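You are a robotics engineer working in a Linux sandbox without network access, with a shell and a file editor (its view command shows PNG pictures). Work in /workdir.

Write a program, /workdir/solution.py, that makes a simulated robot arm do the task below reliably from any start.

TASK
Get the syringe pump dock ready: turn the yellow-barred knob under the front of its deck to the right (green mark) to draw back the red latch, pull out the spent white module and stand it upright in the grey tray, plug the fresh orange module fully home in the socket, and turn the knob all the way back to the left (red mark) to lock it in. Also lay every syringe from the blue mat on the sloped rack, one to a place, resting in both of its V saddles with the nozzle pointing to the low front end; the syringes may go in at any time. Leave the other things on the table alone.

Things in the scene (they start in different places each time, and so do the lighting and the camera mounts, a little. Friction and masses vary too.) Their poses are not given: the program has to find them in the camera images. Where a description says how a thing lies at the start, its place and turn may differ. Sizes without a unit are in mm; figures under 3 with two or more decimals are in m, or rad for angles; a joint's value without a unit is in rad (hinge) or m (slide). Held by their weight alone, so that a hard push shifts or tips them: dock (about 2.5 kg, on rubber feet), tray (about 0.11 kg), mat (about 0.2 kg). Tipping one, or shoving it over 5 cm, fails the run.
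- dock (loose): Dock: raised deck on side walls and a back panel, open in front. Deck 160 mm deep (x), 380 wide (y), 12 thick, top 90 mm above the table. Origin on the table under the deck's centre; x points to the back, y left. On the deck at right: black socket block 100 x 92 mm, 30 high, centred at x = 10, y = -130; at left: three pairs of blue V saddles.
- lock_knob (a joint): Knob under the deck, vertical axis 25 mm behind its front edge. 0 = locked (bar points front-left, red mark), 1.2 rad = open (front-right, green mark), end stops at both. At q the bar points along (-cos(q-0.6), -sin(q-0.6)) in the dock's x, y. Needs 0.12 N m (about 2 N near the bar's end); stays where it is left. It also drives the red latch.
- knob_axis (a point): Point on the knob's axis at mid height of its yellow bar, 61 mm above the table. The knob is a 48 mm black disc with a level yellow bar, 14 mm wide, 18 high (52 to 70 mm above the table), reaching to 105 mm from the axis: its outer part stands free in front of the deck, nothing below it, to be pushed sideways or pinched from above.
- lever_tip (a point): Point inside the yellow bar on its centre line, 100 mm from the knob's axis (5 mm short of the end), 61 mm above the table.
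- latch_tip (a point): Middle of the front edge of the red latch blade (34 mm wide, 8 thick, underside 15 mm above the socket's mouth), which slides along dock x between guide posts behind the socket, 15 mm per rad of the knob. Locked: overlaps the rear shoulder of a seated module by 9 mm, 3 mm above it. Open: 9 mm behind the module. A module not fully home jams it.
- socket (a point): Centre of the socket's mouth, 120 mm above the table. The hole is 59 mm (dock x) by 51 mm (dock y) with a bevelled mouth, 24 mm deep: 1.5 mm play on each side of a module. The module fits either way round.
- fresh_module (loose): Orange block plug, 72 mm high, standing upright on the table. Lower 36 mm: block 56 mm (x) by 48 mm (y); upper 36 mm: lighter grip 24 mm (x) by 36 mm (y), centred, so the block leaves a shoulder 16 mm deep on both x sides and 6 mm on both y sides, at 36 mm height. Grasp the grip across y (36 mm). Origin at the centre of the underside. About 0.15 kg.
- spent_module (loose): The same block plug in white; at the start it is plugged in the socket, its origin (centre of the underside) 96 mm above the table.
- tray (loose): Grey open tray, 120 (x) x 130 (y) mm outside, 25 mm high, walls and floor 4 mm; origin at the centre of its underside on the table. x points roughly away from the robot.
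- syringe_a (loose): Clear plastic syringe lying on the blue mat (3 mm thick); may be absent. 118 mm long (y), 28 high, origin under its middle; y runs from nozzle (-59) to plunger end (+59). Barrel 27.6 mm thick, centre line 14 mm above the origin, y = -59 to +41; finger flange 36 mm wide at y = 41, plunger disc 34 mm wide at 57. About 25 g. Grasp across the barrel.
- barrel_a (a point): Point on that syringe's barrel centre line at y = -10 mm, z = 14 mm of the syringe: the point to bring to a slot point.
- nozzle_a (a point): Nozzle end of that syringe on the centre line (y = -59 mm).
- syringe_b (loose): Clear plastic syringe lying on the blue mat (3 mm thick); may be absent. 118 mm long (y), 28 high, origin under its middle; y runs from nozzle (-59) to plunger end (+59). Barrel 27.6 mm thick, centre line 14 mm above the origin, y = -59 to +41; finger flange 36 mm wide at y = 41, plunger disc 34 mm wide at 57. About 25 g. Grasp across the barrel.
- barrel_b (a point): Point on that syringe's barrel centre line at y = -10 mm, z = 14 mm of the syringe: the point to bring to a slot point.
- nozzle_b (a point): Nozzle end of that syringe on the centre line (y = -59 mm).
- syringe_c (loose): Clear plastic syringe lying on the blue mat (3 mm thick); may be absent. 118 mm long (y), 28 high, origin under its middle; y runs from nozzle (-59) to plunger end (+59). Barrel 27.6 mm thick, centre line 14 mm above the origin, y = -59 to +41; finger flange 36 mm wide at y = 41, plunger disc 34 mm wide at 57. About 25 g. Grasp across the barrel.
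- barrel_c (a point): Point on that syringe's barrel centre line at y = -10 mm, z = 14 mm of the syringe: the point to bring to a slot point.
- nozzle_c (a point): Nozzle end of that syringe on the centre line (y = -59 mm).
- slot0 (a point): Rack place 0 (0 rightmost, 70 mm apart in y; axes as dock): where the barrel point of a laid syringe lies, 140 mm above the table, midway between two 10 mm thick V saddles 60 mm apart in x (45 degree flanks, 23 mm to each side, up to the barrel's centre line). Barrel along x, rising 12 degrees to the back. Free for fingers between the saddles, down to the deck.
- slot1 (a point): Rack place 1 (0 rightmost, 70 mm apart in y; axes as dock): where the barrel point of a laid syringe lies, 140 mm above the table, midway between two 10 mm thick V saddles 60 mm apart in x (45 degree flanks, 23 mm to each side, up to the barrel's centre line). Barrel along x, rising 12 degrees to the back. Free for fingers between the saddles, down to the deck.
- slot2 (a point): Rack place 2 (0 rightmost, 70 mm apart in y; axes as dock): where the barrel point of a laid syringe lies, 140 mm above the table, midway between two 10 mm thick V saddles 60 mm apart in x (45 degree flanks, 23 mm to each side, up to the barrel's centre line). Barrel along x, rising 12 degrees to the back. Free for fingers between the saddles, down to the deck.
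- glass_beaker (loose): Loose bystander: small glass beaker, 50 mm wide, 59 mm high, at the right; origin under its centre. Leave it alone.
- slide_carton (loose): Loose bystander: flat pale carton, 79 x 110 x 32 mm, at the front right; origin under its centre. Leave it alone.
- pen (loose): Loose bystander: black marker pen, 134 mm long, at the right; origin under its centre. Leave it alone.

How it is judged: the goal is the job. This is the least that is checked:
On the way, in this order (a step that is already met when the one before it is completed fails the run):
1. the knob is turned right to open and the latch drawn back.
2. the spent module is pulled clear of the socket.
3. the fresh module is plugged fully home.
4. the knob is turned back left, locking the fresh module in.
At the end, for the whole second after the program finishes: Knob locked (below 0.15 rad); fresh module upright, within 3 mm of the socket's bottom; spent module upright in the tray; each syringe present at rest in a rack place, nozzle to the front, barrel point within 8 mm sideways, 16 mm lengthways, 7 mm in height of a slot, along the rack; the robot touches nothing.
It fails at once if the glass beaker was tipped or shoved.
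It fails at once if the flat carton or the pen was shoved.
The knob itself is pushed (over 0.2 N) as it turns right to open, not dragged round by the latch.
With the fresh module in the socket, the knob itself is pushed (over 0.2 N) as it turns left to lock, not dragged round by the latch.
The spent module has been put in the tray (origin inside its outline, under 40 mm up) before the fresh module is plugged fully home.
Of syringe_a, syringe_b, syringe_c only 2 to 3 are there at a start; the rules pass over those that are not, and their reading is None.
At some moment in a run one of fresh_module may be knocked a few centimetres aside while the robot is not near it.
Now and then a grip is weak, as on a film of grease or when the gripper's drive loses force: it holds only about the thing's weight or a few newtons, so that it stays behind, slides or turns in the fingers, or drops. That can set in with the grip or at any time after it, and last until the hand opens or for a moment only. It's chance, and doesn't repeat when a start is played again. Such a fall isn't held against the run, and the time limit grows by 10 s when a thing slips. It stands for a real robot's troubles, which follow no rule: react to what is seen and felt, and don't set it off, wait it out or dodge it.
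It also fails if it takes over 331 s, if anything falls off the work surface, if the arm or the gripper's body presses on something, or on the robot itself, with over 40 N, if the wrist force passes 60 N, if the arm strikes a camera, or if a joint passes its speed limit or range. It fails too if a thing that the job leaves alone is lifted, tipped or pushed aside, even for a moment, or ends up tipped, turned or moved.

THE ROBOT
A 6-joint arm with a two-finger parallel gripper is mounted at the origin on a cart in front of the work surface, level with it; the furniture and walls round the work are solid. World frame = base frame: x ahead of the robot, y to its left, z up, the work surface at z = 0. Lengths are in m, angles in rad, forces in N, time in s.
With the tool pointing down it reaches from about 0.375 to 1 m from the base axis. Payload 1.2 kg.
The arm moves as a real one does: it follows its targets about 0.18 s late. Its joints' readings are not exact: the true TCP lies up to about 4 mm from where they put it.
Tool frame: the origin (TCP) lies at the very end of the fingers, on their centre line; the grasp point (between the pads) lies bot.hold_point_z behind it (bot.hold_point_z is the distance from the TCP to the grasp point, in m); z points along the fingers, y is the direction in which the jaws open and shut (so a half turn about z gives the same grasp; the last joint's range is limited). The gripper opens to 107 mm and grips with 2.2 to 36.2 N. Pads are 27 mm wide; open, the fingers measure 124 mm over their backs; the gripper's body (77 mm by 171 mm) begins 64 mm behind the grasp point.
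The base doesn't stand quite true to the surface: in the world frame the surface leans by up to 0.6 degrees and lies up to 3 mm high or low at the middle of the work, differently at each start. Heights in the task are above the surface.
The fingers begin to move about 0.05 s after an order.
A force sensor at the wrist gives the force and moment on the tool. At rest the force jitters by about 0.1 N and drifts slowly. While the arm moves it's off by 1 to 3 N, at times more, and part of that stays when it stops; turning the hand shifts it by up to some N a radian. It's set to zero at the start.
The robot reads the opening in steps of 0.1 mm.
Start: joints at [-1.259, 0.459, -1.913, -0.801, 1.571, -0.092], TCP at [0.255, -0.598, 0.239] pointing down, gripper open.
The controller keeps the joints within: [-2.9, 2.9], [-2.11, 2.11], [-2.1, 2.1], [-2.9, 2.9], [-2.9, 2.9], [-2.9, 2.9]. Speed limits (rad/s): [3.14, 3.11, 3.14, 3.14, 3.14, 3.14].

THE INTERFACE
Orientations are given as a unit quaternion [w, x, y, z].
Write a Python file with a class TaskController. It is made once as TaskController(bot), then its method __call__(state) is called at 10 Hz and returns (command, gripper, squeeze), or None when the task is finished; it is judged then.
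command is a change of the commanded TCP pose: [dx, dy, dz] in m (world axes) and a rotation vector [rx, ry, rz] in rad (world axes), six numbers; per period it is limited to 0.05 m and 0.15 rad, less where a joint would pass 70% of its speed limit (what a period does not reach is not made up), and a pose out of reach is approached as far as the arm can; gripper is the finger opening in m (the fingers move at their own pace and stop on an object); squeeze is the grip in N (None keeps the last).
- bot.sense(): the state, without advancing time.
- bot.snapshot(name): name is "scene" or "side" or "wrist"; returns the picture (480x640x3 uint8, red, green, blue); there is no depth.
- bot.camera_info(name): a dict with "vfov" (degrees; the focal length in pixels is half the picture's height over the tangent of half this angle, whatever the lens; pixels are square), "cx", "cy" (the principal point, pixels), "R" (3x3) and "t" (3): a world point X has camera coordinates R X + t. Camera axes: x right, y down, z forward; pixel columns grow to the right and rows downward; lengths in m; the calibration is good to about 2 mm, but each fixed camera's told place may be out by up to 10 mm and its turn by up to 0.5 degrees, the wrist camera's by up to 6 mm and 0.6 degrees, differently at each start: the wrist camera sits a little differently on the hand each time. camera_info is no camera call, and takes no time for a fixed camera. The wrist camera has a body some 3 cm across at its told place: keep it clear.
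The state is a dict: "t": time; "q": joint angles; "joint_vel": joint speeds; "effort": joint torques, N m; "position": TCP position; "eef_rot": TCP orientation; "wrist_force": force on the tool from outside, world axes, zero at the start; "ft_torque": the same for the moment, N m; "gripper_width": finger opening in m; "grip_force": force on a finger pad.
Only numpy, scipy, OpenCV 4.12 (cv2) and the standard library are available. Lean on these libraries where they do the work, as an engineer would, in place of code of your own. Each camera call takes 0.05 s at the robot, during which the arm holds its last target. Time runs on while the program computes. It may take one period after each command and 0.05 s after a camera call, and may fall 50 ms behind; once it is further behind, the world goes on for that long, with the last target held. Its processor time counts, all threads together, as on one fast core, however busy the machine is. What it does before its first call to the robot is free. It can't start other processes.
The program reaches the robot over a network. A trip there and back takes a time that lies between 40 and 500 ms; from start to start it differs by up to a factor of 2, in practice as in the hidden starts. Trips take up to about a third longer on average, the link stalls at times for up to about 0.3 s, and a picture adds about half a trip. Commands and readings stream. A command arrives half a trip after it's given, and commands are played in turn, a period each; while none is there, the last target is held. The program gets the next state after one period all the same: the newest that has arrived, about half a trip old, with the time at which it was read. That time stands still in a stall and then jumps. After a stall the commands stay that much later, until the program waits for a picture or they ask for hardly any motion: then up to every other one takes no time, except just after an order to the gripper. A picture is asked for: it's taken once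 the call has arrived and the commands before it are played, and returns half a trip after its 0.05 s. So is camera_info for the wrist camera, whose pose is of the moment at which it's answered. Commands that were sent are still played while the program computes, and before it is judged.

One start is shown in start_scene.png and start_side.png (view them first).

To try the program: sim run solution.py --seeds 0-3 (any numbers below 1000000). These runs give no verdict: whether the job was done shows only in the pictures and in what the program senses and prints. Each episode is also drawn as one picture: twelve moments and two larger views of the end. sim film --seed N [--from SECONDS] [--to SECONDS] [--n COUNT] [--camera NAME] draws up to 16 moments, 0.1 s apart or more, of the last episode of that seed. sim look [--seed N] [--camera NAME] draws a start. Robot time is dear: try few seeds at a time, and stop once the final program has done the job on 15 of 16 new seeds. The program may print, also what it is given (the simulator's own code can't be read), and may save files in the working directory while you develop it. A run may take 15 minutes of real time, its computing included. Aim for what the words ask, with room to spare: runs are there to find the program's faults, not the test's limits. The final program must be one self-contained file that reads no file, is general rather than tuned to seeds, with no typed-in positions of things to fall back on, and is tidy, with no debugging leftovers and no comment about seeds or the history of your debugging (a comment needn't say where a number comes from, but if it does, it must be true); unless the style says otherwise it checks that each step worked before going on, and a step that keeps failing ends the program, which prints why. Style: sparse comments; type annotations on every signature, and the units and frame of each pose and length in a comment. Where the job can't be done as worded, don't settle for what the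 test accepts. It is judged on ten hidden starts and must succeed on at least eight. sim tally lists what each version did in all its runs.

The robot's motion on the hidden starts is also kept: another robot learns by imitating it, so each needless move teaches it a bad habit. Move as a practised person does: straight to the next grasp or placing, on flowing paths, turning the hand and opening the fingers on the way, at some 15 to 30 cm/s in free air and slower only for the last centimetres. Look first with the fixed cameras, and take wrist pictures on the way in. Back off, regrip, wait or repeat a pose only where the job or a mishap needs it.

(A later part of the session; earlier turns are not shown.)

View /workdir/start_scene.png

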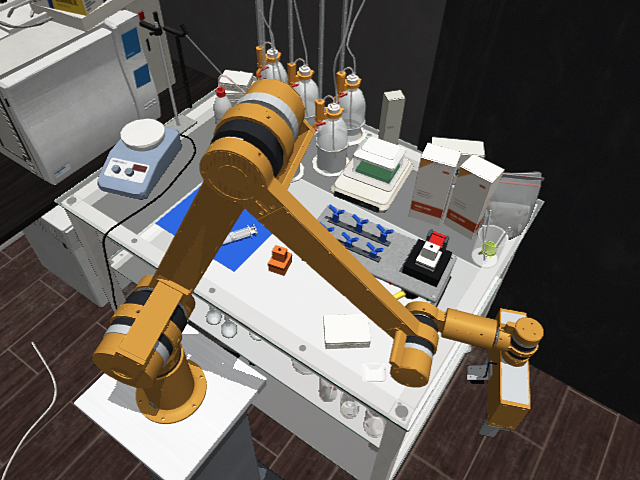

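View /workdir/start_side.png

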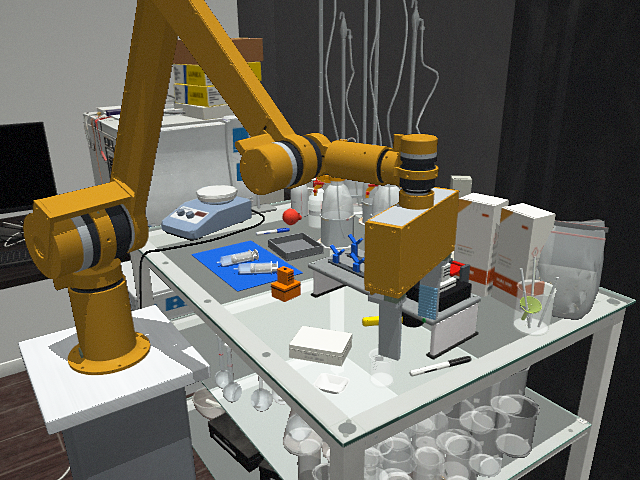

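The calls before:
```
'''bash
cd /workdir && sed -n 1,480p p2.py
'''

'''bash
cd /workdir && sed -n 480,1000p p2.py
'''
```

```text


# ---------------------------------------------------------------- motion

Motion = Generator[Array, None, Any]

FAST, BRISK, SLOW, GENTLE, CREEP = 0.28, 0.15, 0.06, 0.025, 0.008  # m/s
TURN_RATE = 1.25  # rad/s
PERIOD = 0.1  # s
BLEND = np.array([1, 2, 2, 2, 1]) / 8
CRASH_FORCE, FULL_SQUEEZE = 15.0, 36.0  # N


class Fault(Exception):
    """A step went wrong."""


class Leg(NamedTuple):
    """A straight stretch of a path: its end, its speed (m/s), the finger opening (m) ordered as it
    begins, and the force (N) against the path's last direction that ends the path."""
    pose: Pose
    speed: float = FAST
    opening: float | None = None
    feel: float | None = None


class Robot:
    """Keeps the commanded pose, and turns paths into one command a period."""

    def __init__(self, bot: Any) -> None:
        self.bot = bot
        self.state = bot.sense()
        self.target = self.tool()  # commanded tool frame
        self.opening, self.squeeze = self.state["gripper_width"], 25.0  # m, N
        self.idle_force = np.zeros(3)  # N, as read at the last stop in free air
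        self.grasp_width = 0.0  # m, 0 while the hand is empty
        self.trail: deque[Array] = deque(maxlen=3)  # the last TCP places with the thing still in hand
        self.lenses = {name: bot.camera_info(name) for name in ("scene", "side", "wrist")}
        told = {name: np.linalg.inv(frame(info["t"], info["R"])) for name, info in self.lenses.items()}
        self.mounts = {**told, "wrist": np.linalg.inv(self.target) @ told["wrist"]}  # wrist: in the tool frame

    def tool(self) -> Frame:
        return frame(self.state["position"], Rotation.from_quat(self.state["eef_rot"], scalar_first=True).as_matrix())

    @property
    def pose(self) -> Pose:
        return hand_pose(self.target)

    def command(self, target: Frame) -> Array:
        turn = Rotation.from_matrix(target[:3, :3] @ self.target[:3, :3].T).as_rotvec()
        shift, self.target = target[:3, 3] - self.target[:3, 3], target
        return np.r_[shift, turn]

    def wait(self, periods: int) -> Motion:
        for _ in range(periods):
            yield np.zeros(6)

    def fold_wrist(self, goal: Pose) -> Motion:
        """Swing to a pose in joint space, through the straight wrist: the arm starts with its wrist
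        turned outwards, and that way it cannot reach the near half of the table."""
        start, end = self.state["q"], inverse(goal)
        speeds = np.convolve(np.ones(33), BLEND)
        for share in np.cumsum(speeds) / speeds.sum():
            yield self.command(forward(start + share * (end - start)))
        yield from self.wait(1)

    def follow(self, *legs: Leg, lifting: bool = False) -> Motion:
        """Run through the legs with blended corners. Returns whether a feeling leg met its force."""
        poses = np.array([self.pose] + [leg.pose for leg in legs])
        steps = np.diff(poses, axis=0)
        times = np.r_[0, np.cumsum(np.maximum(np.linalg.norm(steps[:, :3], axis=1) / [leg.speed for leg in legs],
                                              np.linalg.norm(steps[:, 3:], axis=1) / TURN_RATE) + 1e-6)]
        clock = np.arange(2 - len(BLEND), np.ceil(times[-1] / PERIOD) + len(BLEND)) * PERIOD
        path = np.array([np.convolve(np.interp(clock, times, column), BLEND, "valid") for column in poses.T]).T
        if not reachable(*path[::2], path[-1], spare=0.015):
            raise Fault(f"the way to {np.round(poses[-1], 3)} is out of reach")
        if legs[-1].speed == CREEP:
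            path = np.vstack([path, [path[-1]] * 3])
        against = -steps[-1, :3] / (np.linalg.norm(steps[-1, :3]) + 1e-9)
        for index, pose in enumerate(path):
            leg = legs[int(np.clip(np.searchsorted(times, (index - 1) * PERIOD) - 1, 0, len(legs) - 1))]
            if leg.opening is not None:
                self.opening = leg.opening
            yield self.command(hand_frame(pose))
            force = self.state["wrist_force"] - self.idle_force
            if leg.feel and force @ against > leg.feel:
                yield from self.ease_off()
                return True
            if np.linalg.norm(force) > CRASH_FORCE and index > 6:  # earlier readings stem from the last path
                yield from self.ease_off()
                raise Fault(f"the hand met {np.linalg.norm(force):.0f} N")
            if trouble := self.grip_trouble(lifting and span(pose, poses[0]) < 0.005):
                yield from self.brake(path[index:])
                raise Fault(trouble)
        return False

    def grip_trouble(self, just_lifted: bool = False) -> str:
        """A slack grip is worth a stop while the thing can be put straight back; later, all it gets is more force."""
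        if not self.grasp_width:
            return ""
        if self.state["gripper_width"] < 0.6 * self.grasp_width:
            self.grasp_width = 0.0
            return "it slipped out of the fingers"
        if self.state["gripper_width"] > 0.85 * self.grasp_width:
            self.trail.append(self.state["position"])
        if self.state["grip_force"] < 0.4 * self.squeeze:
            if just_lifted:
                return "the grip went slack"
            self.squeeze = FULL_SQUEEZE
        return ""

    def brake(self, path: Array) -> Motion:
        for along in (0.6, 0.85):
            yield self.command(hand_frame(np.array([np.interp(along, np.arange(len(path)), column) for column in path.T])))

    def ease_off(self) -> Motion:
        """Bring the target back to where the hand is."""
        here, target = hand_pose(self.tool()), self.pose
        count = int(max(np.linalg.norm((here - target)[:3]) / 0.045, np.linalg.norm((here - target)[3:]) / 0.13)) + 1
        for pose in np.linspace(target, here, count + 1)[1:]:
            yield self.command(hand_frame(pose))

    def close(self, squeeze: float) -> Motion:
        """Shut the fingers with a force in N; returns their opening in m."""
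        self.opening, self.squeeze = 0.0, squeeze
        yield from self.wait(1)
        for _ in range(15):
            before = self.state
            yield from self.wait(1)
            still = abs(self.state["gripper_width"] - before["gripper_width"]) < 0.0004 and self.state["t"] > before["t"]
            if still and (self.state["grip_force"] > 1 or self.state["gripper_width"] < 0.002):
                break
        return self.state["gripper_width"]

    def release(self, opening: float) -> Motion:
        """Open the fingers to a width in m."""
        self.opening, self.grasp_width = opening, 0.0
        for _ in range(15):
            yield from self.wait(1)
            if self.state["gripper_width"] > opening - 0.006:
                return

    def view(self, name: str) -> View:
        image = self.bot.snapshot(name)
        self.state = self.bot.sense()
        if name != "wrist":
            return View(image, self.lenses[name], self.mounts[name])
        view = View(image, self.lenses[name], self.tool() @ self.mounts[name])
        view.hide(placed(self.tool(), gripper_model(self.state["gripper_width"])))
        view.hidden[405:] = True
        return view

    def look(self) -> Motion:
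        """Let the arm come to rest in free air, and take a wrist picture."""
        yield from self.wait(2 if np.abs(self.state["joint_vel"]).max() < 0.2 else 3)
        for _ in range(4):
            view = self.view("wrist")
            if np.abs(self.state["joint_vel"]).max() < 0.015:
                break
        self.target, self.idle_force = self.tool(), self.state["wrist_force"]
        return view


# ---------------------------------------------------------------- things, grips and places

class Grip(NamedTuple):
    tool: Frame  # in the thing's frame
    width: float  # m between the pads
    cost: float
    skew: float = 0.0  # rad between the pads and the thing's sides; closing may take some of it out


def module_grips(best_tilt: float) -> list[Grip]:
    """On the grip, deep or shallow; or else on the block, which only serves to shift a module that lies."""
    holds = [(0.0415 + 0.013 * np.sin(tilt) + shallow, tilt, (0.036, 0.024), 250 * shallow)  # height m, rad, widths m, cost
             for tilt in (0, 0.25, 0.45, 0.8, 1.0, 1.2, 1.57) for shallow in (0, 0.01)]
    holds += [(0.018, tilt, (0.048, 0.056), 4) for tilt in (1.17, 1.57, 1.97)]
    grips = []
    for (height, lean, widths, cost), quarter in product(holds, range(4)):
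        for tilt in {lean, -lean}:
            tool = frame(turn=rot(2, quarter * np.pi / 2)) @ frame((0.008 * np.sin(tilt), 0, height), rot(1, -tilt) @ DOWN)
            grips.append(Grip(tool, widths[quarter % 2], cost + 1.5 * (quarter % 2) + 3 * abs(tilt - best_tilt)))
    return grips


def syringe_grips() -> list[Grip]:
    """Across the barrel, either way round; skew grips bridge headings that the last joint cannot turn to."""
    slants = [(0, 0, skew) for skew in (0, 0.1, -0.1, 0.2, -0.2)] + [(0.3, 0, 0), (-0.3, 0, 0), (0, 0.4, 0), (0, -0.4, 0)]
    grips = []
    for y, way, (roll, tilt, skew) in product((-0.008, -0.0105, 0.008, 0.022, -0.028), (1, -1), slants):  # y: m along it
        on_axis = frame((0, y, BARREL[2]), rot(1, roll) @ rot(2, way * np.pi / 2) @ rot(1, -tilt) @ DOWN)
        tool = on_axis @ frame((0, 0, 0.008 - 0.012 * abs(roll + tilt)), rot(2, skew))
        grips.append(Grip(tool, 0.0274, 100 * abs(y + 0.008) + 6 * abs(roll + tilt) + 8 * abs(skew), skew))
    return grips


@dataclass(eq=False)
class Thing:
    """Something to be moved, and where it is believed to be."""
    name: str
    model: Model
    bulk: Solid  # in its own frame
    rests: list[Array]  # the ways it can lie on a level surface
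    grips: list[Grip]
    squeeze: float  # N
    lookout: float  # m above its grasp for the wrist picture
    where: Frame = field(default_factory=frame)
    lost: bool = False  # then `where` only says where to search
    handled: bool = False
    sightings: list[View] = field(default_factory=list)  # wrist views of it since it fell
    ruled_out: list[Array] = field(default_factory=list)  # world places at which it was wrongly seen

    @property
    def is_syringe(self) -> bool:
        return self.name == "syringe"

    @property
    def proof(self) -> float:
        """The agreement with a picture's edges that clutter rarely reaches."""
        return 0.3 if self.is_syringe else 0.43

    def points(self, where: Frame) -> Array:
        """World points on its bulk, if it lay in this frame."""
        return apply(where @ self.bulk.where, lattice(-self.bulk.half * 1000, self.bulk.half * 1000, (3, 5, 2)))

    def middle_height(self, rest: Array) -> float:
        """Of its bulk above the surface that it lies on, m."""
        return (np.abs(rest) @ self.bulk.half)[2]


def module(name: str, paint: str, best_tilt: float) -> Thing:
    rests = [np.eye(3), rot(1, np.pi / 2), rot(0, np.pi / 2)]
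    return Thing(name, module_model(paint), solid((-28, -24, 0), (28, 24, 72)), rests, module_grips(best_tilt), 22, 0.075)


def syringe() -> Thing:
    return Thing("syringe", SYRINGE, solid((-15, -59, 0), (15, 59, 28)), [np.eye(3)], syringe_grips(), 12, 0.1)


def likely_frames(view: View, model: Model, places: Array, turns: Sequence[Array]) -> list[Frame]:
    """The best few frames for a model that is centred on one of some world places."""
    pixels = view.project(places)[0]
    colours = pick(view.image, pixels)
    pale = (colours.min(1) > 40) & (np.ptp(colours, axis=1) < 0.4 * colours.max(1))
    places = places[view.shows(places) & (pick(view.map("orange"), pixels) > 0.5 if model[0].paint == "orange" else pale)]
    if not len(places):
        return []
    cells = np.floor((places - places.mean(0))[:, :2] / 0.17)  # the outline differs across the picture
    scans = [scan(view, model, places[(cells == cell).all(1)], turns, 0.003, Outline.by_direction)
             for cell in np.unique(cells, axis=0)]
    return peaks(*map(np.concatenate, zip(*scans)), 6, 0.012)


def find_fallen(view: View, thing: Thing, floor: Array, uneven: Array) -> list[Frame]:
    """Likely frames of a thing that lies flat on some world places, or askew over others."""
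    centring = np.linalg.inv(thing.bulk.where)
    model, fits = placed(centring, thing.model), []
    if thing.is_syringe:
        askew = [yaw @ rot(0, pitch) for yaw, pitch in product(yaws(30), (-0.7, -0.35, 0, 0.35, 0.7))]
    else:
        askew = [yaw @ rot(1, lean) @ spin for yaw, lean, spin in product(yaws(18), np.arange(0.1, 2.1, 0.38), yaws(4, 0, np.pi))]
    layouts = [(floor + UP * thing.middle_height(rest), [yaw @ rest for yaw in yaws(40)], 0.0005, 0.005) for rest in thing.rests]
    for places, turns, rise, lean in layouts + [(uneven + UP * 0.05, askew, 0.015, 0.2)]:
        for guess, flip in product(likely_frames(view, model, places, turns), yaws(2 if thing.is_syringe else 1)):
            where = fit([view], model, guess @ frame(turn=flip), spread(0.01, rise, 0.1, lean, guess), (8, 5, 3, 3), 4).where
            fits.append(Fit(where @ centring, agreement(view, model, where)))
        if best(fits).score > 1.4 * thing.proof:
            break
    return [found.where for found in sorted(fits, key=lambda found: -found.score)[:4]]


class Site(NamedTuple):
    """Where a thing is to be put."""
    base: str  # "dock", "tray" or "world"
    frames: list[Frame]  # the thing's possible frames on the base
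    lookout: float  # m above it for the wrist picture
    entry: float  # m above it at which the thing may first touch
    play: float  # m by which its height may be out
    touch: float  # N that show it has arrived
    outward: float = -1.0  # least outward share of the fingers' direction


SOCKET_SITE = Site("dock", [SEAT @ frame(turn=turn) for turn in yaws(2)], 0.05, 0.028, 0.0025, 4.5)
# Fingers slanted outwards keep the folded wrist away from what stands behind the tray.
TRAY_SITE = Site("tray", [frame((0, 0, 0.004), turn) for turn in yaws(24)], 0.075, 0.010, 0.005, 3.0, 0.41)


def rack_site(slots: Iterable[Frame]) -> Site:
    """A syringe may lie rolled about its barrel, which lets the hand lean to stay within its last joint's range."""
    rolls = [frame(BARREL, rot(1, roll)) @ frame(-BARREL) for roll in (0, 0.25, -0.25, 0.45, -0.45)]
    return Site("dock", [slot @ roll for slot in slots for roll in rolls], 0.045, 0.009, 0.005, 1.2)


class Plan(NamedTuple):
    grip: Grip
    pick: Pose
    away: Array  # world direction in which the hand backs off the pick
    opening: float  # m
    site: Site | None  # None for a drag over the table
    goal: Frame  # on the site's base, or else in the world

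    def backed_off(self, distance: float) -> Pose:
        """The hand a distance (m) short of the pick."""
        return self.pick + np.r_[self.away * distance, 0, 0, 0]


def clearance(points: Array, solids: Iterable[Solid]) -> float:
    """Least distance of world points from the solids, m."""
    return min(float(np.linalg.norm(np.maximum(item.offsets(points), 0), axis=1).min()) for item in solids)


def upper_hull(heights: Array) -> list[int]:
    """Indices of the corners of a string pulled taut over evenly spaced heights."""
    corners = [0]
    while corners[-1] < len(heights) - 1:
        slopes = (heights[corners[-1] + 1:] - heights[corners[-1]]) / np.arange(1, len(heights) - corners[-1])
        corners.append(corners[-1] + len(slopes) - int(np.argmax(slopes[::-1])))
    return corners


class Table:
    """What is known to be on the table, and the ways past it."""

    def __init__(self) -> None:
        self.bases = {"world": np.eye(4)}
        self.knob = 0.0  # rad
        self.mat = np.zeros((4, 2))  # world corners
        self.things: list[Thing] = []
        self.bystanders: list[Solid] = []  # in the world
        self.heights: list[Array] = []  # world points measured on the surface

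    @property
    def dock(self) -> Frame:
        return self.bases["dock"]

    def level(self, places: Array, above: float = 0) -> Array:
        """World places moved to a height (m) above the table's surface."""
        known = np.array(self.heights)
        middle = known.mean(0)
        slope = np.linalg.lstsq(np.vstack([(known - middle)[:, :2], 0.12 * np.eye(2)]), np.r_[known[:, 2] - middle[2], 0, 0])[0]
        return np.concatenate([places[..., :2], ((places[..., :2] - middle[:2]) @ slope + middle[2] + above)[..., None]], -1)

    def floor(self, places: Array) -> Array:
        """World places moved onto whatever level surface lies there."""
        on_deck = (DECK.moved(self.dock).offsets(places)[..., :2] < 0).all(-1)
        in_tray = (np.abs(apply(np.linalg.inv(self.bases["tray"]), places)[..., :2]) < 0.06).all(-1)
        return self.level(places, np.select([on_deck, in_tray, within(self.mat, places) > 0], [0.09, 0.004, 0.003]))

    def landings(self, centre: Array, radius: float) -> tuple[Array, Array]:
        """World places within a radius (m) that a thing may have fallen on, and those on which it may lie askew."""
        places = grid(centre, radius, 0.005)
        places = self.floor(places[in_work_area(places) & (places[:, 0] > 0.3) & (places[:, 0] < self.dock[0, 3] + 0.14)])
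        in_tray = np.linalg.norm((places - self.bases["tray"][:3, 3])[:, :2], axis=1) < 0.1
        return places, places[in_tray | (DECK.moved(self.dock).offsets(places)[:, :2] < 0.02).all(1)]

    def corroborate(self, views: Sequence[View], thing: Thing, guess: Frame) -> tuple[Fit, int]:
        """Fit a fallen thing in the views that show its place; also returns how many those are."""
        corners = thing.points(guess)
        heights = np.sort(corners[:, 2] - self.floor(corners.mean(0))[2])
        views = [view for view in views if view.shows(corners).mean() > 0.6]
        if not views or (corners[:, 2] < self.level(corners, -0.008)[:, 2]).any():
            return Fit(guess, 0), 0
        rise, lean = (0.0005, 0.005) if np.abs(heights[:6]).max() < 0.003 else (0.005, 0.05)
        where = fit(views, thing.model, guess, spread(0.005, rise, 0.05, lean, guess), (8, 5, 3, 3), 4).where
        return Fit(where, np.mean([agreement(view, thing.model, where) for view in views])), len(views)

    def solids(self, without: Thing | None = None) -> list[Solid]:
        return ([item.moved(self.dock) for item in DOCK_SOLIDS] + [BAR_SOLID.moved(bar_frame(self.dock, self.knob))]
                + [item.moved(self.bases["tray"]) for item in TRAY_SOLIDS] + self.bystanders
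                + [thing.bulk.moved(thing.where) for thing in self.things if thing is not without and not thing.lost])

    def fits_hand(self, pose: Pose, opening: float, lookout: float, thing: Thing, away: Array = UP) -> bool:
        """Whether the open hand can come straight to a pose from its lookout (m) away in a world direction."""
        if not reachable(pose, pose + np.r_[away * lookout, 0, 0, 0]):
            return False
        points = hand_points(pose, opening)
        if (points[:, 2] < self.level(points, 0.002 + 0.003 * (within(self.mat, points) > 0))[:, 2]).any():
            return False
        return clearance(np.vstack([points + away * step for step in (0, 0.025, 0.06)]), self.solids(thing)) > 0.003

    def way_in(self, thing: Thing, grip: Grip, pose: Pose) -> tuple[Array, float] | None:
        """A direction to come from, as near straight down as may be, and the finger opening (m) to come with."""
        jaws, fingers = hand_frame(pose)[:3, 1:3].T
        upright = UP - jaws * jaws[2]
        corners = apply(thing.where, np.vstack([part.points for part in thing.model[:2]]))
        for away in (upright / np.linalg.norm(upright), -fingers):
            if clearance(np.vstack([corners + away * step for step in np.arange(1, 9) / 100]), [DECK.moved(self.dock)]) > 0.001:
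                for spare in (0.018, 0.010):
                    opening = grip.width + spare + 0.025 * abs(grip.skew)
                    if self.fits_hand(pose, opening, thing.lookout, thing, away):
                        return away, opening
        return None

    def plan(self, thing: Thing, site: Site, start: Pose) -> Plan | None:
        """The clear and reachable grip and goal that turn the hand least."""
        options = []
        picks = hand_pose(np.array([thing.where @ grip.tool for grip in thing.grips]))
        for goal in site.frames:
            tools = np.array([self.bases[site.base] @ goal @ grip.tool for grip in thing.grips])
            outward = (tools[:, :2, 2] * tools[:, :2, 3]).sum(1) / np.linalg.norm(tools[:, :2, 3], axis=1)
            for grip, pick_pose, put, out in zip(thing.grips, picks, hand_pose(tools), outward):
                if out > site.outward and max(np.abs(np.r_[pick_pose[4:], put[4:]])) < 1.3:
                    turning = abs(pick_pose[3] - start[3]) + abs(put[3] - pick_pose[3]) + abs(put[3])
                    cost = grip.cost + 0.5 * (turning + span(pick_pose, put)) + 3 * abs(put[5])
                    options.append((cost, grip, pick_pose, put, goal))
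        ways = {}
        for _, grip, pick_pose, put, goal in sorted(options, key=lambda option: option[0]):
            if id(grip) not in ways:
                ways[id(grip)] = self.way_in(thing, grip, pick_pose)
            if ways[id(grip)] and self.fits_hand(put, grip.width + 0.014, site.lookout + 0.03, thing):
                return Plan(grip, pick_pose, *ways[id(grip)], site, goal)
        return None

    def drag(self, thing: Thing) -> Plan | None:
        """For a module that stands at or under the deck's front edge: reach in low, and draw it out by its block."""
        local = np.linalg.inv(self.dock) @ thing.where
        travel = 0.048 + DECK.half[0] + local[0, 3]  # m
        if thing.is_syringe or local[2, 2] < 0.99 or local[2, 3] > 0.02 or not 0 < travel < 0.1:
            return None
        twist, shift = wrap(bearing(local[:3, 0]), np.pi / 2), -self.dock[:3, 0] * travel
        turns = np.r_[np.clip(twist, -0.3, 0.3) * np.array([1, 0.5, 0]), 0.25]
        for spare, depth, tilt, turn, height in product((0.016, 0.008), (0.002, -0.004, -0.011, -0.018), (0.3, 0.45, 0.6, 0.75),
                                                        turns, (0.014, 0.019, 0.024)):  # m, m, rad, rad, m
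            if depth < -0.005 and abs(twist - turn) > 0.3:  # a shallow pinch on a corner would squeeze it further in
                continue
            heading = bearing(self.dock[:3, 0]) + turn
            pose = np.r_[thing.where[:3, 3] + rot(2, heading) @ (depth, 0, height), heading, tilt, 0]
            tool = hand_frame(pose)
            width, away = np.ptp(thing.points(thing.where) @ tool[:3, 1]), -tool[:3, 2]
            if reachable(pose + np.r_[shift, 0, 0, 0]) and self.fits_hand(pose, width + spare, thing.lookout, thing, away):
                grip = Grip(np.linalg.inv(thing.where) @ tool, width, 0, twist - turn)
                return Plan(grip, pose, away, width + spare, None, frame(shift) @ thing.where)
        return None

    def stopover(self, thing: Thing, site: Site, start: Pose) -> Plan | None:
        """Put a thing down on the freest spot near the mat, in such a way that a grip for the site is then open."""
        places = self.floor(grid(np.r_[self.mat.mean(0), 0], 0.25, 0.02))
        (near, _), (far, left) = self.mat.min(0), self.mat.max(0)
        places = places[(places[:, 0] > near + 0.07) & (places[:, 0] < far - 0.04) & (places[:, 1] < left)
                        & (np.abs(within(self.mat, places)) > 0.045)]
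        solids = self.solids(thing)
        spot = max(places, key=lambda place: clearance(place + np.outer((0.02, 0.08), UP), solids))
        for rest, yaw, spin in product(thing.rests, yaws(8), yaws(2)):
            middle = frame(spot + UP * thing.middle_height(rest), rot(2, bearing(spot)) @ yaw @ rest @ spin)
            goal = middle @ np.linalg.inv(thing.bulk.where)
            plan = self.plan(thing, Site("world", [goal], 0.06, 0.012, 0.006, 2.0), start)
            if plan and self.plan(replace(thing, where=goal), site, start):
                return plan
        return None

    def route(self, start: Pose, end: Pose, opening: float, load: Thing | None = None, held: Frame | None = None) -> list[Leg]:
        """Straight up out of reach of things, then a straight line in plan, arched over what is in the way.

        opening is the fingers' (m), and held is the load in the tool frame.
        """
        solids = self.solids(load)
        tops = [apply(item.where, CORNERS * item.half)[:, 2].max() for item in solids]
        poses = np.linspace(start, end, int(max(span(start, end) / 0.015, np.abs(end - start)[3:].max() / 0.15)) + 2)
        heights = np.zeros(len(poses))
        for index, pose in enumerate(poses):
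            points = hand_points(pose, opening)
            if load:
                points = np.vstack([points, load.points(hand_frame(pose) @ held)])
            ground = np.full(len(points), 0.06 if min(span(pose, start), span(pose, end)) > 0.04 else 0.0)
            for item, top in zip(solids, tops):
                below = (item.offsets(np.c_[points[:, :2], np.full(len(points), item.where[2, 3])]) < 0.012).all(1)
                ground[below] = np.maximum(ground[below], top)
            heights[index] = pose[2] + (ground - points[:, 2]).max() + (0.027 if load else 0.02)
        heights[[0, -1]] = np.maximum(heights[[0, -1]], (start[2], end[2]))
        poses[:, 2] = heights
        legs = [Leg(poses[index]) for index in upper_hull(heights)]
        rise = heights[0] - start[2]
        legs[:1] = [Leg(raised(start, min(rise, 0.02)), SLOW if load else BRISK), Leg(poses[0], 0.2)]
        if load and rise > 0.06:
            share = min(1, 0.015 / (span(legs[2].pose, start) + 1e-6))  # a slow start keeps the blended corner tight
            legs.insert(2, Leg(poses[0] + (legs[2].pose - poses[0]) * share, 0.1))
        return legs + [Leg(end, BRISK)]


# ---------------------------------------------------------------- the job
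```

```text
# ---------------------------------------------------------------- the job

ATTEMPTS = 6
BAR_PUSH = 0.080  # m from the knob's axis
BAR_STRADDLE = 0.030  # m between the fingers round the 14 mm bar
DOCK_DOUBT = spread(0.002, 0.0005, 0.005, 0.0007)


class TaskController:
    def __init__(self, bot: Any) -> None:
        self.robot, self.table = Robot(bot), Table()
        self.spent = module("spent module", "faint", 0.45)
        self.fresh = module("fresh module", "orange", 0.25)
        self.overview: View | None = None  # from the side, with the arm out of the way
        self.script = self.run()

    def __call__(self, state: dict[str, Any]) -> tuple[Array, float, float] | None:
        self.robot.state = state
        try:
            return next(self.script), self.robot.opening, self.robot.squeeze
        except StopIteration:
            return None
        except Fault as fault:
            print(f"Stopped: {fault}")
            return None

    def run(self) -> Motion:
        yield from self.survey()
        yield from self.turn_knob(KNOB_OPEN)
        yield from self.deliver(self.spent, TRAY_SITE)
        self.survey_loose_things()
        yield from self.plug_in()
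        yield from self.turn_knob(0)
        for _ in range(ATTEMPTS):
            while waiting := [thing for thing in self.table.things if thing.is_syringe and not self.is_home(thing)]:
                nearest = min(waiting, key=lambda thing: span(thing.where[:3, 3], self.robot.pose))
                yield from self.deliver(nearest, rack_site(self.free_slots()))
            if not self.is_home(self.spent):
                yield from self.deliver(self.spent, TRAY_SITE)
            if (yield from self.inspect()):
                print("Done: the dock is ready")
                return
        raise Fault("things do not stay where they are put")

    # -- looking

    def survey(self) -> Motion:
        """Find the dock, swing over to its knob, and correct all three cameras."""
        robot, table = self.robot, self.table
        scene = robot.view("scene")
        wrist = View(robot.bot.snapshot("wrist"), robot.lenses["wrist"], robot.target @ robot.mounts["wrist"])
        mount, dock = calibrate_wrist(wrist, robot.target, robot.opening), find_dock(scene)
        if mount.score < 0.4 or dock.score < 0.3:
            raise Fault("the cameras do not show the dock and the fingers")
        robot.mounts["wrist"] = robot.mounts["wrist"] @ mount.where
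        table.bases["dock"], robot.opening = dock.where, 0.06
        yield from robot.fold_wrist(self.knob_lookout())
        view = yield from robot.look()
        if robot.state["q"][4] > 0:
            raise Fault("the wrist did not fold")
        side = robot.view("side")
        dock = locate(view, DOCK, table.dock, 0.03, [0], (0.02, 0.02, 0.004, 0.004, 0.004, 0.05))
        if dock.score < 0.4:
            raise Fault("the wrist camera does not show the dock")
        table.bases["dock"] = dock.where
        self.read_knob(view)
        table.heights.append(apply(table.dock, SEAT[:3, 3] * (1, 1, 0)))
        self.spent.where = table.dock @ SEAT
        table.things.append(self.spent)
        for name, fixed in (("scene", scene), ("side", side)):
            recalibrate(fixed, placed(table.dock, DOCK + LATCH), [np.eye(4)], (8, 5, 3, 2))
            robot.mounts[name] = fixed.camera
        side.hide(placed(table.dock, DOCK))
        tray = find_tray(side, table.dock)
        if tray.score < 0.4:
            raise Fault("the tray is not to be seen")
        table.bases["tray"] = frame(table.level(tray.where[:3, 3]), tray.where[:3, :3])
        table.mat, self.overview = find_mat(side), side

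    def survey_loose_things(self) -> None:
        """With the arm over the tray, the scene camera sees the fresh module and the mat."""
        table, found = self.table, best([])
        for name in ("scene", "side"):
            view = self.robot.view(name)
            found = best([found, find_fresh(view, self.fresh.model, table.level(grid((0, 0, 0), 0.8, 0.005)))])
            self.note_syringes(view)
            if found.score > 0.6:
                break
        if not found.score:
            raise Fault("the fresh module is not to be seen")
        self.fresh.where, self.fresh.lost = found.where, found.score <= 0.6
        if self.fresh not in table.things:
            table.things.append(self.fresh)

    def note_syringes(self, view: View) -> list[Thing]:
        """Update the syringes that a view shows on the mat, and return them."""
        table, seen = self.table, []
        for found in find_syringes(view, table.mat, lambda places: table.level(places, 0.003)):
            others = [thing for thing in table.things if thing.is_syringe and thing not in seen]
            known = [thing for thing in others if gap_between(found.where, thing.where) < 0.022 and thing.where[2, 3] < 0.05]
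            ends = view.project(apply(found.where, [(0, y, BARREL[2]) for y in (-0.06, 0.06)]))[0]
            if known and not ((ends > 0) & (ends < (640, 420))).all():
                continue
            thing = (known or [thing for thing in others if thing.lost] or [syringe()])[0]
            thing.where, thing.lost = found.where, False
            seen.append(thing)
            if thing not in table.things:
                table.things.append(thing)
        return seen

    def update_dock(self, view: View) -> None:
        """From close by, the deck's rounded edges mislead: only what stands on it is used."""
        found = fit([view], FITTINGS, self.table.dock, DOCK_DOUBT)
        if found.score < 0.5:
            found = best([found, locate(view, FITTINGS, self.table.dock, 0.02, (-0.05, 0, 0.05), 2 * DOCK_DOUBT)])
        if found.score > 0.45:
            self.table.bases["dock"] = found.where

    def read_knob(self, view: View) -> None:
        self.table.knob = knob_angle(view, self.table.dock)
        if np.isnan(self.table.knob):
            raise Fault("the knob's bar is not to be seen")

    def is_home(self, thing: Thing) -> bool:
        table = self.table
        if thing.lost:
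            return False
        if thing is self.spent:
            local = np.linalg.inv(table.bases["tray"]) @ thing.where
            return bool((np.abs(local[:3, 3]) < (0.04, 0.045, 0.012)).all() and local[2, 2] > 0.995)
        if thing is self.fresh:
            local = np.linalg.inv(table.dock @ SEAT) @ thing.where
            return bool((np.abs(local[:3, 3]) < (0.005, 0.005, 0.0025)).all() and local[2, 2] > 0.997)
        local = np.linalg.inv(table.dock @ SLOTS[self.nearest_slot(thing)]) @ thing.where
        return bool((np.abs(apply(local, BARREL) - BARREL) < (0.005, 0.012, 0.006)).all() and local[1, 1] > 0.99)

    def nearest_slot(self, thing: Thing) -> int:
        return int(np.argmin([span(thing.where[:3, 3], apply(self.table.dock, slot[:3, 3])) for slot in SLOTS]))

    def free_slots(self) -> list[Frame]:
        """In the dock frame."""
        taken = {self.nearest_slot(thing) for thing in self.table.things if thing.is_syringe and self.is_home(thing)}
        return [slot for index, slot in enumerate(SLOTS) if index not in taken]

    def note_racked(self, view: View, thing: Thing, slots: Iterable[Frame]) -> bool:
        """Whether a view shows a syringe in one of some slots (dock frame); if so, the thing is noted there."""
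        found = best(find_racked(view, self.table.dock @ slot) for slot in slots)
        if found.score > 0.24:
            thing.where, thing.lost = found.where, False
        return found.score > 0.24

    def inspect(self) -> Motion:
        """Rise clear and look the work over; whatever is amiss is noted for another round."""
        robot, table = self.robot, self.table
        racked = [thing for thing in table.things if thing.is_syringe]
        middle, back = np.mean([thing.where[:3, 3] for thing in racked] or [robot.pose[:3]], axis=0), bearing(table.dock[:3, 0])
        headings = np.linspace(robot.pose[3], back, 12)
        poses = [np.r_[middle[:2], 0.235, heading, 0.2 * np.cos(heading - back), 0] for heading in headings]
        yield from self.travel(next((pose for pose in poses if reachable(pose, raised(pose, -0.05))), poses[-1]), 0.1)
        view = yield from robot.look()
        self.update_dock(view)
        for thing in racked:
            thing.lost = not self.note_racked(view, thing, [SLOTS[self.nearest_slot(thing)]])
        fixed = [robot.view("side"), robot.view("scene")]
        self.note_syringes(fixed[0])
        top = module_model("faint", 22)
        fits = [fit([view], top, self.spent.where, spread(0.003, turn=0.05), (3, 2), 3) for view in fixed]
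        self.spent.lost = all(agreement(view, top, found.where) < 0.3 for view, found in zip(fixed, fits))
        return all(self.is_home(thing) for thing in table.things if thing is not self.fresh)

    def sight(self, thing: Thing) -> Motion:
        """Place a thing exactly, from just above it."""
        table = self.table
        view = yield from self.robot.look()
        if thing.is_syringe and within(table.mat, thing.where[:3, 3]) > 0 and thing in self.note_syringes(view):
            return
        if thing.points(thing.where)[:, 2].max() < table.dock[2, 3] + 0.08:
            view.hide(placed(table.dock, DECK_PLATE))
        if thing is self.spent and span(thing.where[:3, 3], apply(table.dock, SEAT[:3, 3])) < 0.005:
            self.update_dock(view)
            found = fit([view], module_model("light", 28.5), table.dock @ SEAT, (0.001, 0.001, 0.001, 0.003, 0.003, 0.02))
        elif thing.sightings:
            thing.sightings.append(view)
            found = table.corroborate(thing.sightings, thing, thing.where)[0]
        else:
            found = locate(view, thing.model, thing.where, 0.07, np.arange(12) * np.pi / 12, spread(0.01, guess=thing.where))
        if found.score < (0.75 * thing.proof if thing.sightings else 0.5):
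            thing.lost = True
            raise Fault("it is not where it was")
        thing.where = self.settled(thing, found.where)
        foot = found.where[:3, 3]
        if thing is self.fresh and not thing.sightings and abs(foot[2]) < 0.008 and within(table.mat, foot) < -0.04:
            table.heights.append(foot)

    def settled(self, thing: Thing, where: Frame) -> Frame:
        """A syringe's frame with its x axis level, and resting on the surface if it nearly does."""
        if not thing.is_syringe:
            return where
        centre, (x, y, z) = apply(where, (0, 0, BARREL[2])), where[:3, 1]
        pitch, resting = np.arcsin(z), self.table.floor(centre) + (0, 0, BARREL[2])
        if abs(pitch) < 0.1 and -0.015 < centre[2] - resting[2] < 0.007:
            centre, pitch = resting, 0.0
        return frame(centre, rot(2, np.arctan2(-x, y)) @ rot(0, pitch)) @ frame((0, 0, -BARREL[2]))

    def search(self, thing: Thing) -> Motion:
        """Look for a lost thing from above, nearest its fall first, until two views agree on it."""
        table, fall = self.table, thing.where[:3, 3]
        if thing.sightings:
            thing.ruled_out.append(fall)
        if not table.bystanders:
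            carton = find_carton(self.overview, table.dock, table.level(grid(table.dock[:3, 3], 0.4, 0.007)))
            table.bystanders = [CARTON_SOLID.moved(carton.where)] if carton.score > 0.5 else []
        round_about = [rot(2, azimuth) @ (radius, 0, 0) for azimuth, radius in product((-0.45, -0.1, 0.25, 0.6), (0.42, 0.56))]
        round_about = sorted((spot for spot in round_about if 0.08 < span(spot, fall) < 0.3), key=lambda spot: span(spot, fall))
        looks = deque((spot, 0.0) for spot in [fall, *round_about])  # world place, and the angle to see it from aside
        views, guesses, proven = [], [], best([])
        while looks and proven.score < thing.proof:
            spot, aside = looks.popleft()
            yield from self.travel(self.overlook(spot, aside), 0.1)
            view = yield from self.robot.look()
            if thing.is_syringe and (thing in self.note_syringes(view) or self.note_racked(view, thing, self.free_slots())):
                thing.sightings = []
                return
            for other in table.things:
                if not other.lost:
                    view.hide(placed(other.where, other.model))
            views.append(view)
            known, new = len(guesses), find_fallen(view, thing, *table.landings(spot, 0.06 if aside else 0.16))
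            guesses += [self.settled(thing, guess) for guess in new
                        if all(span(guess[:3, 3], out) > 0.01 for out in thing.ruled_out)]
            finds = [(found._replace(score=found.score - 0.15 * span(found.where[:3, 3], fall)), count)
                     for found, count in (table.corroborate(views, thing, guess) for guess in guesses)]
            proven = best(found for found, count in finds if count > 1)
            hunch = best(found for found, count in finds[known:] if count == 1)
            if not aside and hunch.score > 0.8 * thing.proof:
                looks.appendleft((hunch.where[:3, 3], 0.5))
        if proven.score < 0.7 * thing.proof:
            raise Fault("it is nowhere to be seen")
        thing.where, thing.lost, thing.sightings = self.settled(thing, proven.where), False, views

    def overlook(self, spot: Array, aside: float) -> Pose:
        """A pose from which the wrist camera shows a world place above the fingers, turned aside by an angle."""
        spot = self.table.floor(spot)
        pose = np.array([0, 0, 0.25 - 0.06 * aside, bearing(spot) + aside, 0.15 if np.hypot(*spot[:2]) < 0.56 else 0.4, 0])
        camera = hand_frame(pose) @ self.robot.mounts["wrist"]
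        ray = camera[:3, :3] @ (0, -0.2, 1)
        place = (spot - camera[:3, 3] - ray * (spot[2] - camera[2, 3]) / ray[2])[:2]
        pose[:2] = place * np.clip(np.hypot(*place), 0.42, 0.68) / np.hypot(*place)
        return pose

    def in_hand(self, view: View, thing: Thing, grip: Grip) -> Frame:
        """The thing in the tool frame; it may have slid between the pads, and turned about their axis."""
        tool, held = self.robot.target, np.linalg.inv(grip.tool)
        model, twist = (placed(held, SYRINGE_IN_HAND), 0.04) if thing.is_syringe else (placed(held, thing.model), 0.003)
        guesses = [tool @ frame(turn=rot(2, angle)) for angle in {0, grip.skew / 2, grip.skew}]
        found = best(fit([view], model, guess, (0.003, 0.003, 0.003, 0.003, 0.02, twist), (12, 6, 3, 3)) for guess in guesses)
        if found.score < 0.75:
            slides = apply(tool, grid((0, 0, 0), 0.028, 0.0035)[:, [0, 2, 1]])
            turns = [tool[:3, :3] @ rot(1, angle) for angle in np.linspace(-1.4, 1.4, 21)]
            guesses = peaks(*scan(view, model, slides, turns, 0.002), 1, 0)
            slipped = best(fit([view], model, guess, (0.005, 0.005, 0.005, 0.01, 0.1, twist), (12, 8, 4, 3)) for guess in guesses)
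            found = slipped if slipped.score > found.score + 0.15 else found
        if found.score < 0.35:
            raise Fault("its place in the fingers is unclear")
        view.hide(placed(found.where, model))
        change = np.linalg.inv(tool) @ found.where
        slide, (skew, pitch, _) = change[:3, 3] * (1, 0, 1), Rotation.from_matrix(change[:3, :3]).as_euler("ZYX")
        if thing.is_syringe:  # the saddles forgive small shifts, and a clear barrel's distance is not seen well
            slide, pitch = (slide[0] - np.clip(slide[0], -0.006, 0.006), 0, 0), pitch * (abs(pitch) > 0.06)
        return frame(slide, rot(2, skew * (abs(skew) > 0.03)) @ rot(1, pitch)) @ held

    # -- moving

    def travel(self, end: Pose, opening: float) -> Motion:
        """Take the empty hand to a pose, setting the fingers' opening (m) once they are clear."""
        legs = self.table.route(self.robot.pose, end, max(self.robot.opening, min(opening, 0.06)))
        yield from self.robot.follow(*legs[:2], *[leg._replace(opening=opening) for leg in legs[2:]])

    def bar_pose(self, angle: float, aside: float = 0) -> Pose:
        """The fingers astride the bar at a knob angle, shifted by aside (m) towards open."""
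        bar = bar_frame(self.table.dock, angle)
        return np.r_[apply(bar, (-BAR_PUSH, -aside, -0.005)), bearing(bar[:3, 0]), 0.25, 0]

    def knob_lookout(self) -> Pose:
        angle = self.table.knob
        return self.bar_pose(angle) + np.r_[self.table.dock[:3, 0] * 0.03 + (0, 0, 0.13), (0.6 - angle) / 2, 0.05, 0]

    def turn_knob(self, stop: float) -> Motion:
        """Come down astride the bar and push it to an end stop with one finger. The dock gives way
        to little more force than the knob does, so the push goes by place and the camera checks it."""
        robot, table = self.robot, self.table
        way = 1 if stop else -1
        lead = way * (BAR_STRADDLE - 0.014) / 2
        down = self.bar_pose(table.knob)
        legs = [Leg(raised(down, 0.035), 0.22, BAR_STRADDLE), Leg(down, 0.08), Leg(self.bar_pose(table.knob, lead / 2), 0.03)]
        for extra in (0.001, 0.003, 0.005):
            arc = [Leg(self.bar_pose(angle, lead), 0.1) for angle in np.linspace(table.knob, stop - way * 0.05, 8)[1:]]
            yield from robot.follow(*legs, *arc, Leg(self.bar_pose(stop, lead + way * extra), GENTLE))
            yield from robot.wait(1)
            self.read_knob(robot.view("wrist"))
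            if way * (stop - table.knob) < 0.05:
                yield from robot.follow(Leg(self.bar_pose(stop, lead / 2), SLOW))
                return
            legs = []
        raise Fault(f"the knob sticks at {table.knob:.2f} rad")

    def plug_in(self) -> Motion:
        """Seat the fresh module, and check it on the way to the knob."""
        table = self.table
        for _ in range(ATTEMPTS):
            yield from self.deliver(self.fresh, SOCKET_SITE)
            yield from self.travel(self.knob_lookout(), 0.06)
            view = yield from self.robot.look()
            self.update_dock(view)
            self.read_knob(view)
            found = fit([view], module_model("orange", 28.5), table.dock @ SEAT, spread(0.0005, 0.01, 0, 0.02), (12, 8, 4, 3))
            self.fresh.where, self.fresh.lost = found.where, found.score < 0.4
            if self.is_home(self.fresh):
                return
            print("The fresh module is not home: trying again")
        raise Fault("the fresh module does not go home")

    def deliver(self, thing: Thing, site: Site) -> Motion:
        """Take a thing from wherever it is to a site."""
        for _ in range(ATTEMPTS):
            plan = None
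            self.robot.trail.clear()
            try:
                if thing.lost and thing.is_syringe and not thing.handled:
                    self.table.things.remove(thing)
                    return
                if thing.lost:
                    yield from self.search(thing)
                    if self.is_home(thing):
                        return
                plan = self.choose(thing, site)
                yield from (self.travel(plan.backed_off(thing.lookout), plan.opening) if plan else
                            self.travel(self.overlook(thing.where[:3, 3], 0.25), 0.08))
                yield from self.sight(thing)
                plan = self.choose(thing, site)
                if plan is None:
                    print(f"There is no room to grasp the {thing.name}")
                    break
                yield from self.grasp(thing, plan)
                yield from self.put(thing, plan) if plan.site else self.draw_out(thing, plan)
                if plan.site is site and not thing.lost:
                    return
            except Fault as fault:
                print(f"Trouble with the {thing.name}: {fault}")
                yield from self.let_go(thing, plan)
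        raise Fault(f"the {thing.name} could not be put in its place")

    def choose(self, thing: Thing, site: Site) -> Plan | None:
        """A plan for the site, or else for a move that opens a way to it."""
        if plan := self.table.plan(thing, site, self.robot.pose) or self.table.drag(thing):
            return plan
        if self.fresh not in self.table.things:
            self.survey_loose_things()
        return self.table.stopover(thing, site, self.robot.pose)

    def grasp(self, thing: Thing, plan: Plan) -> Motion:
        robot, top = self.robot, thing.points(thing.where)[:, 2].max()
        clear = np.clip((top + 0.012 - plan.pick[2]) / plan.away[2], 0.03, 0.06)  # m back to where the fingers clear it
        above = plan.backed_off(thing.lookout)
        near = np.abs(above - robot.pose)[3:].max() < 0.3 and span(above, robot.pose) < 0.03
        legs = [] if near else self.table.route(robot.pose, plan.backed_off(clear + 0.02), plan.opening)
        robot.opening, thing.handled = plan.opening, True
        speed = GENTLE if thing.sightings or plan.away[2] < 0.99 else SLOW
        if (yield from robot.follow(*legs, Leg(plan.backed_off(clear), BRISK), Leg(plan.backed_off(0.008), speed, feel=5),
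                                    Leg(plan.pick, min(speed, 0.04), feel=5))):
            raise Fault("the fingers landed on something")
        width = yield from robot.close(thing.squeeze)
        if abs(width - plan.grip.width) > 0.003 + 0.06 * abs(plan.grip.skew):
            thing.lost = bool(thing.sightings)
            raise Fault(f"the fingers closed to {width * 1000:.0f} mm")
        robot.grasp_width = width
        thing.sightings, thing.ruled_out = [], []

    def draw_out(self, thing: Thing, plan: Plan) -> Motion:
        robot = self.robot
        robot.grasp_width = 0.0  # it rests on the table, and may turn between the pads
        yield from robot.follow(Leg(hand_pose(plan.goal @ plan.grip.tool), SLOW))
        yield from robot.release(plan.opening)
        thing.where = plan.goal

    def put(self, thing: Thing, plan: Plan) -> Motion:
        """Carry the thing to its site, see how it and the site lie, and lower it until it is felt to arrive."""
        robot, table, site = self.robot, self.table, plan.site
        held = np.linalg.inv(plan.grip.tool)

        def arrival() -> Pose:
            return hand_pose(table.bases[site.base] @ plan.goal @ np.linalg.inv(held))

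        out = Leg(plan.backed_off(0.05) if plan.away[2] < 0.99 else robot.pose, SLOW)
        legs = table.route(out.pose, raised(arrival(), site.lookout), plan.grip.width, thing, held)
        yield from robot.follow(out, *legs, lifting=True)
        for _ in range(3):
            view = yield from robot.look()
            if trouble := robot.grip_trouble():
                raise Fault(trouble)
            held = self.in_hand(view, thing, plan.grip)
            if site.base == "dock":
                self.update_dock(view)
            elif site.base == "tray":
                tray = locate(view, TRAY, table.bases["tray"], 0.04, (-0.1, 0, 0.1), spread(0.02, 0.0001))
                table.bases["tray"] = tray.where if tray.score > 0.4 else table.bases["tray"]
            down, opening = arrival(), plan.grip.width + 0.014
            if not reachable(down, spare=0.015) or clearance(hand_points(down, plan.grip.width), table.solids(thing)) == 0:
                raise Fault("it has turned too far in the fingers")
            firm = max(site.touch, 4.0)
            touched = yield from robot.follow(Leg(raised(down, site.entry + 0.012), 0.1),
                                              Leg(raised(down, site.entry), SLOW, feel=firm),
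                                              Leg(raised(down, site.play), GENTLE, feel=firm),
                                              Leg(raised(down, -site.play - 0.002), CREEP, feel=site.touch))
            short = robot.pose[2] - down[2]
            if not touched or short < site.play + 0.0025:
                thing.where, thing.lost = table.bases[site.base] @ plan.goal, site.base == "tray" and not touched
                if site.base == "tray" and touched:
                    table.heights.append((robot.target @ held)[:3, 3] - (0, 0, 0.004))
                yield from robot.release(opening)
                return
            print(f"The {thing.name} stopped {short * 1000:.0f} mm short: looking again")
            yield from robot.follow(Leg(raised(down, site.lookout), SLOW))
        raise Fault("it does not go down into its place")

    def let_go(self, thing: Thing, plan: Plan | None) -> Motion:
        """After a fault: put the thing back if it is still in hand, or else work out where it went."""
        robot = self.robot
        if robot.grasp_width:
            try:
                near = span(robot.pose, plan.pick) < 0.01
                above = plan.backed_off(0.07)
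                legs = [] if near else self.table.route(robot.pose, above, plan.grip.width, thing, np.linalg.inv(plan.grip.tool))
                yield from robot.follow(*legs, Leg(plan.pick, 0.04, feel=6))
                thing.lost = not near
                robot.trail.clear()
            except Fault as fault:
                print(f"Trouble putting it back: {fault}")
        if robot.trail and span(robot.trail[-1], plan.pick) > 0.01:
            landing = robot.trail[-1] + (robot.trail[-1] - robot.trail[0]) * (1, 1, 0)
            thing.where, thing.lost = frame(landing), True
        if robot.opening == 0:
            yield from robot.release(plan.opening)
```

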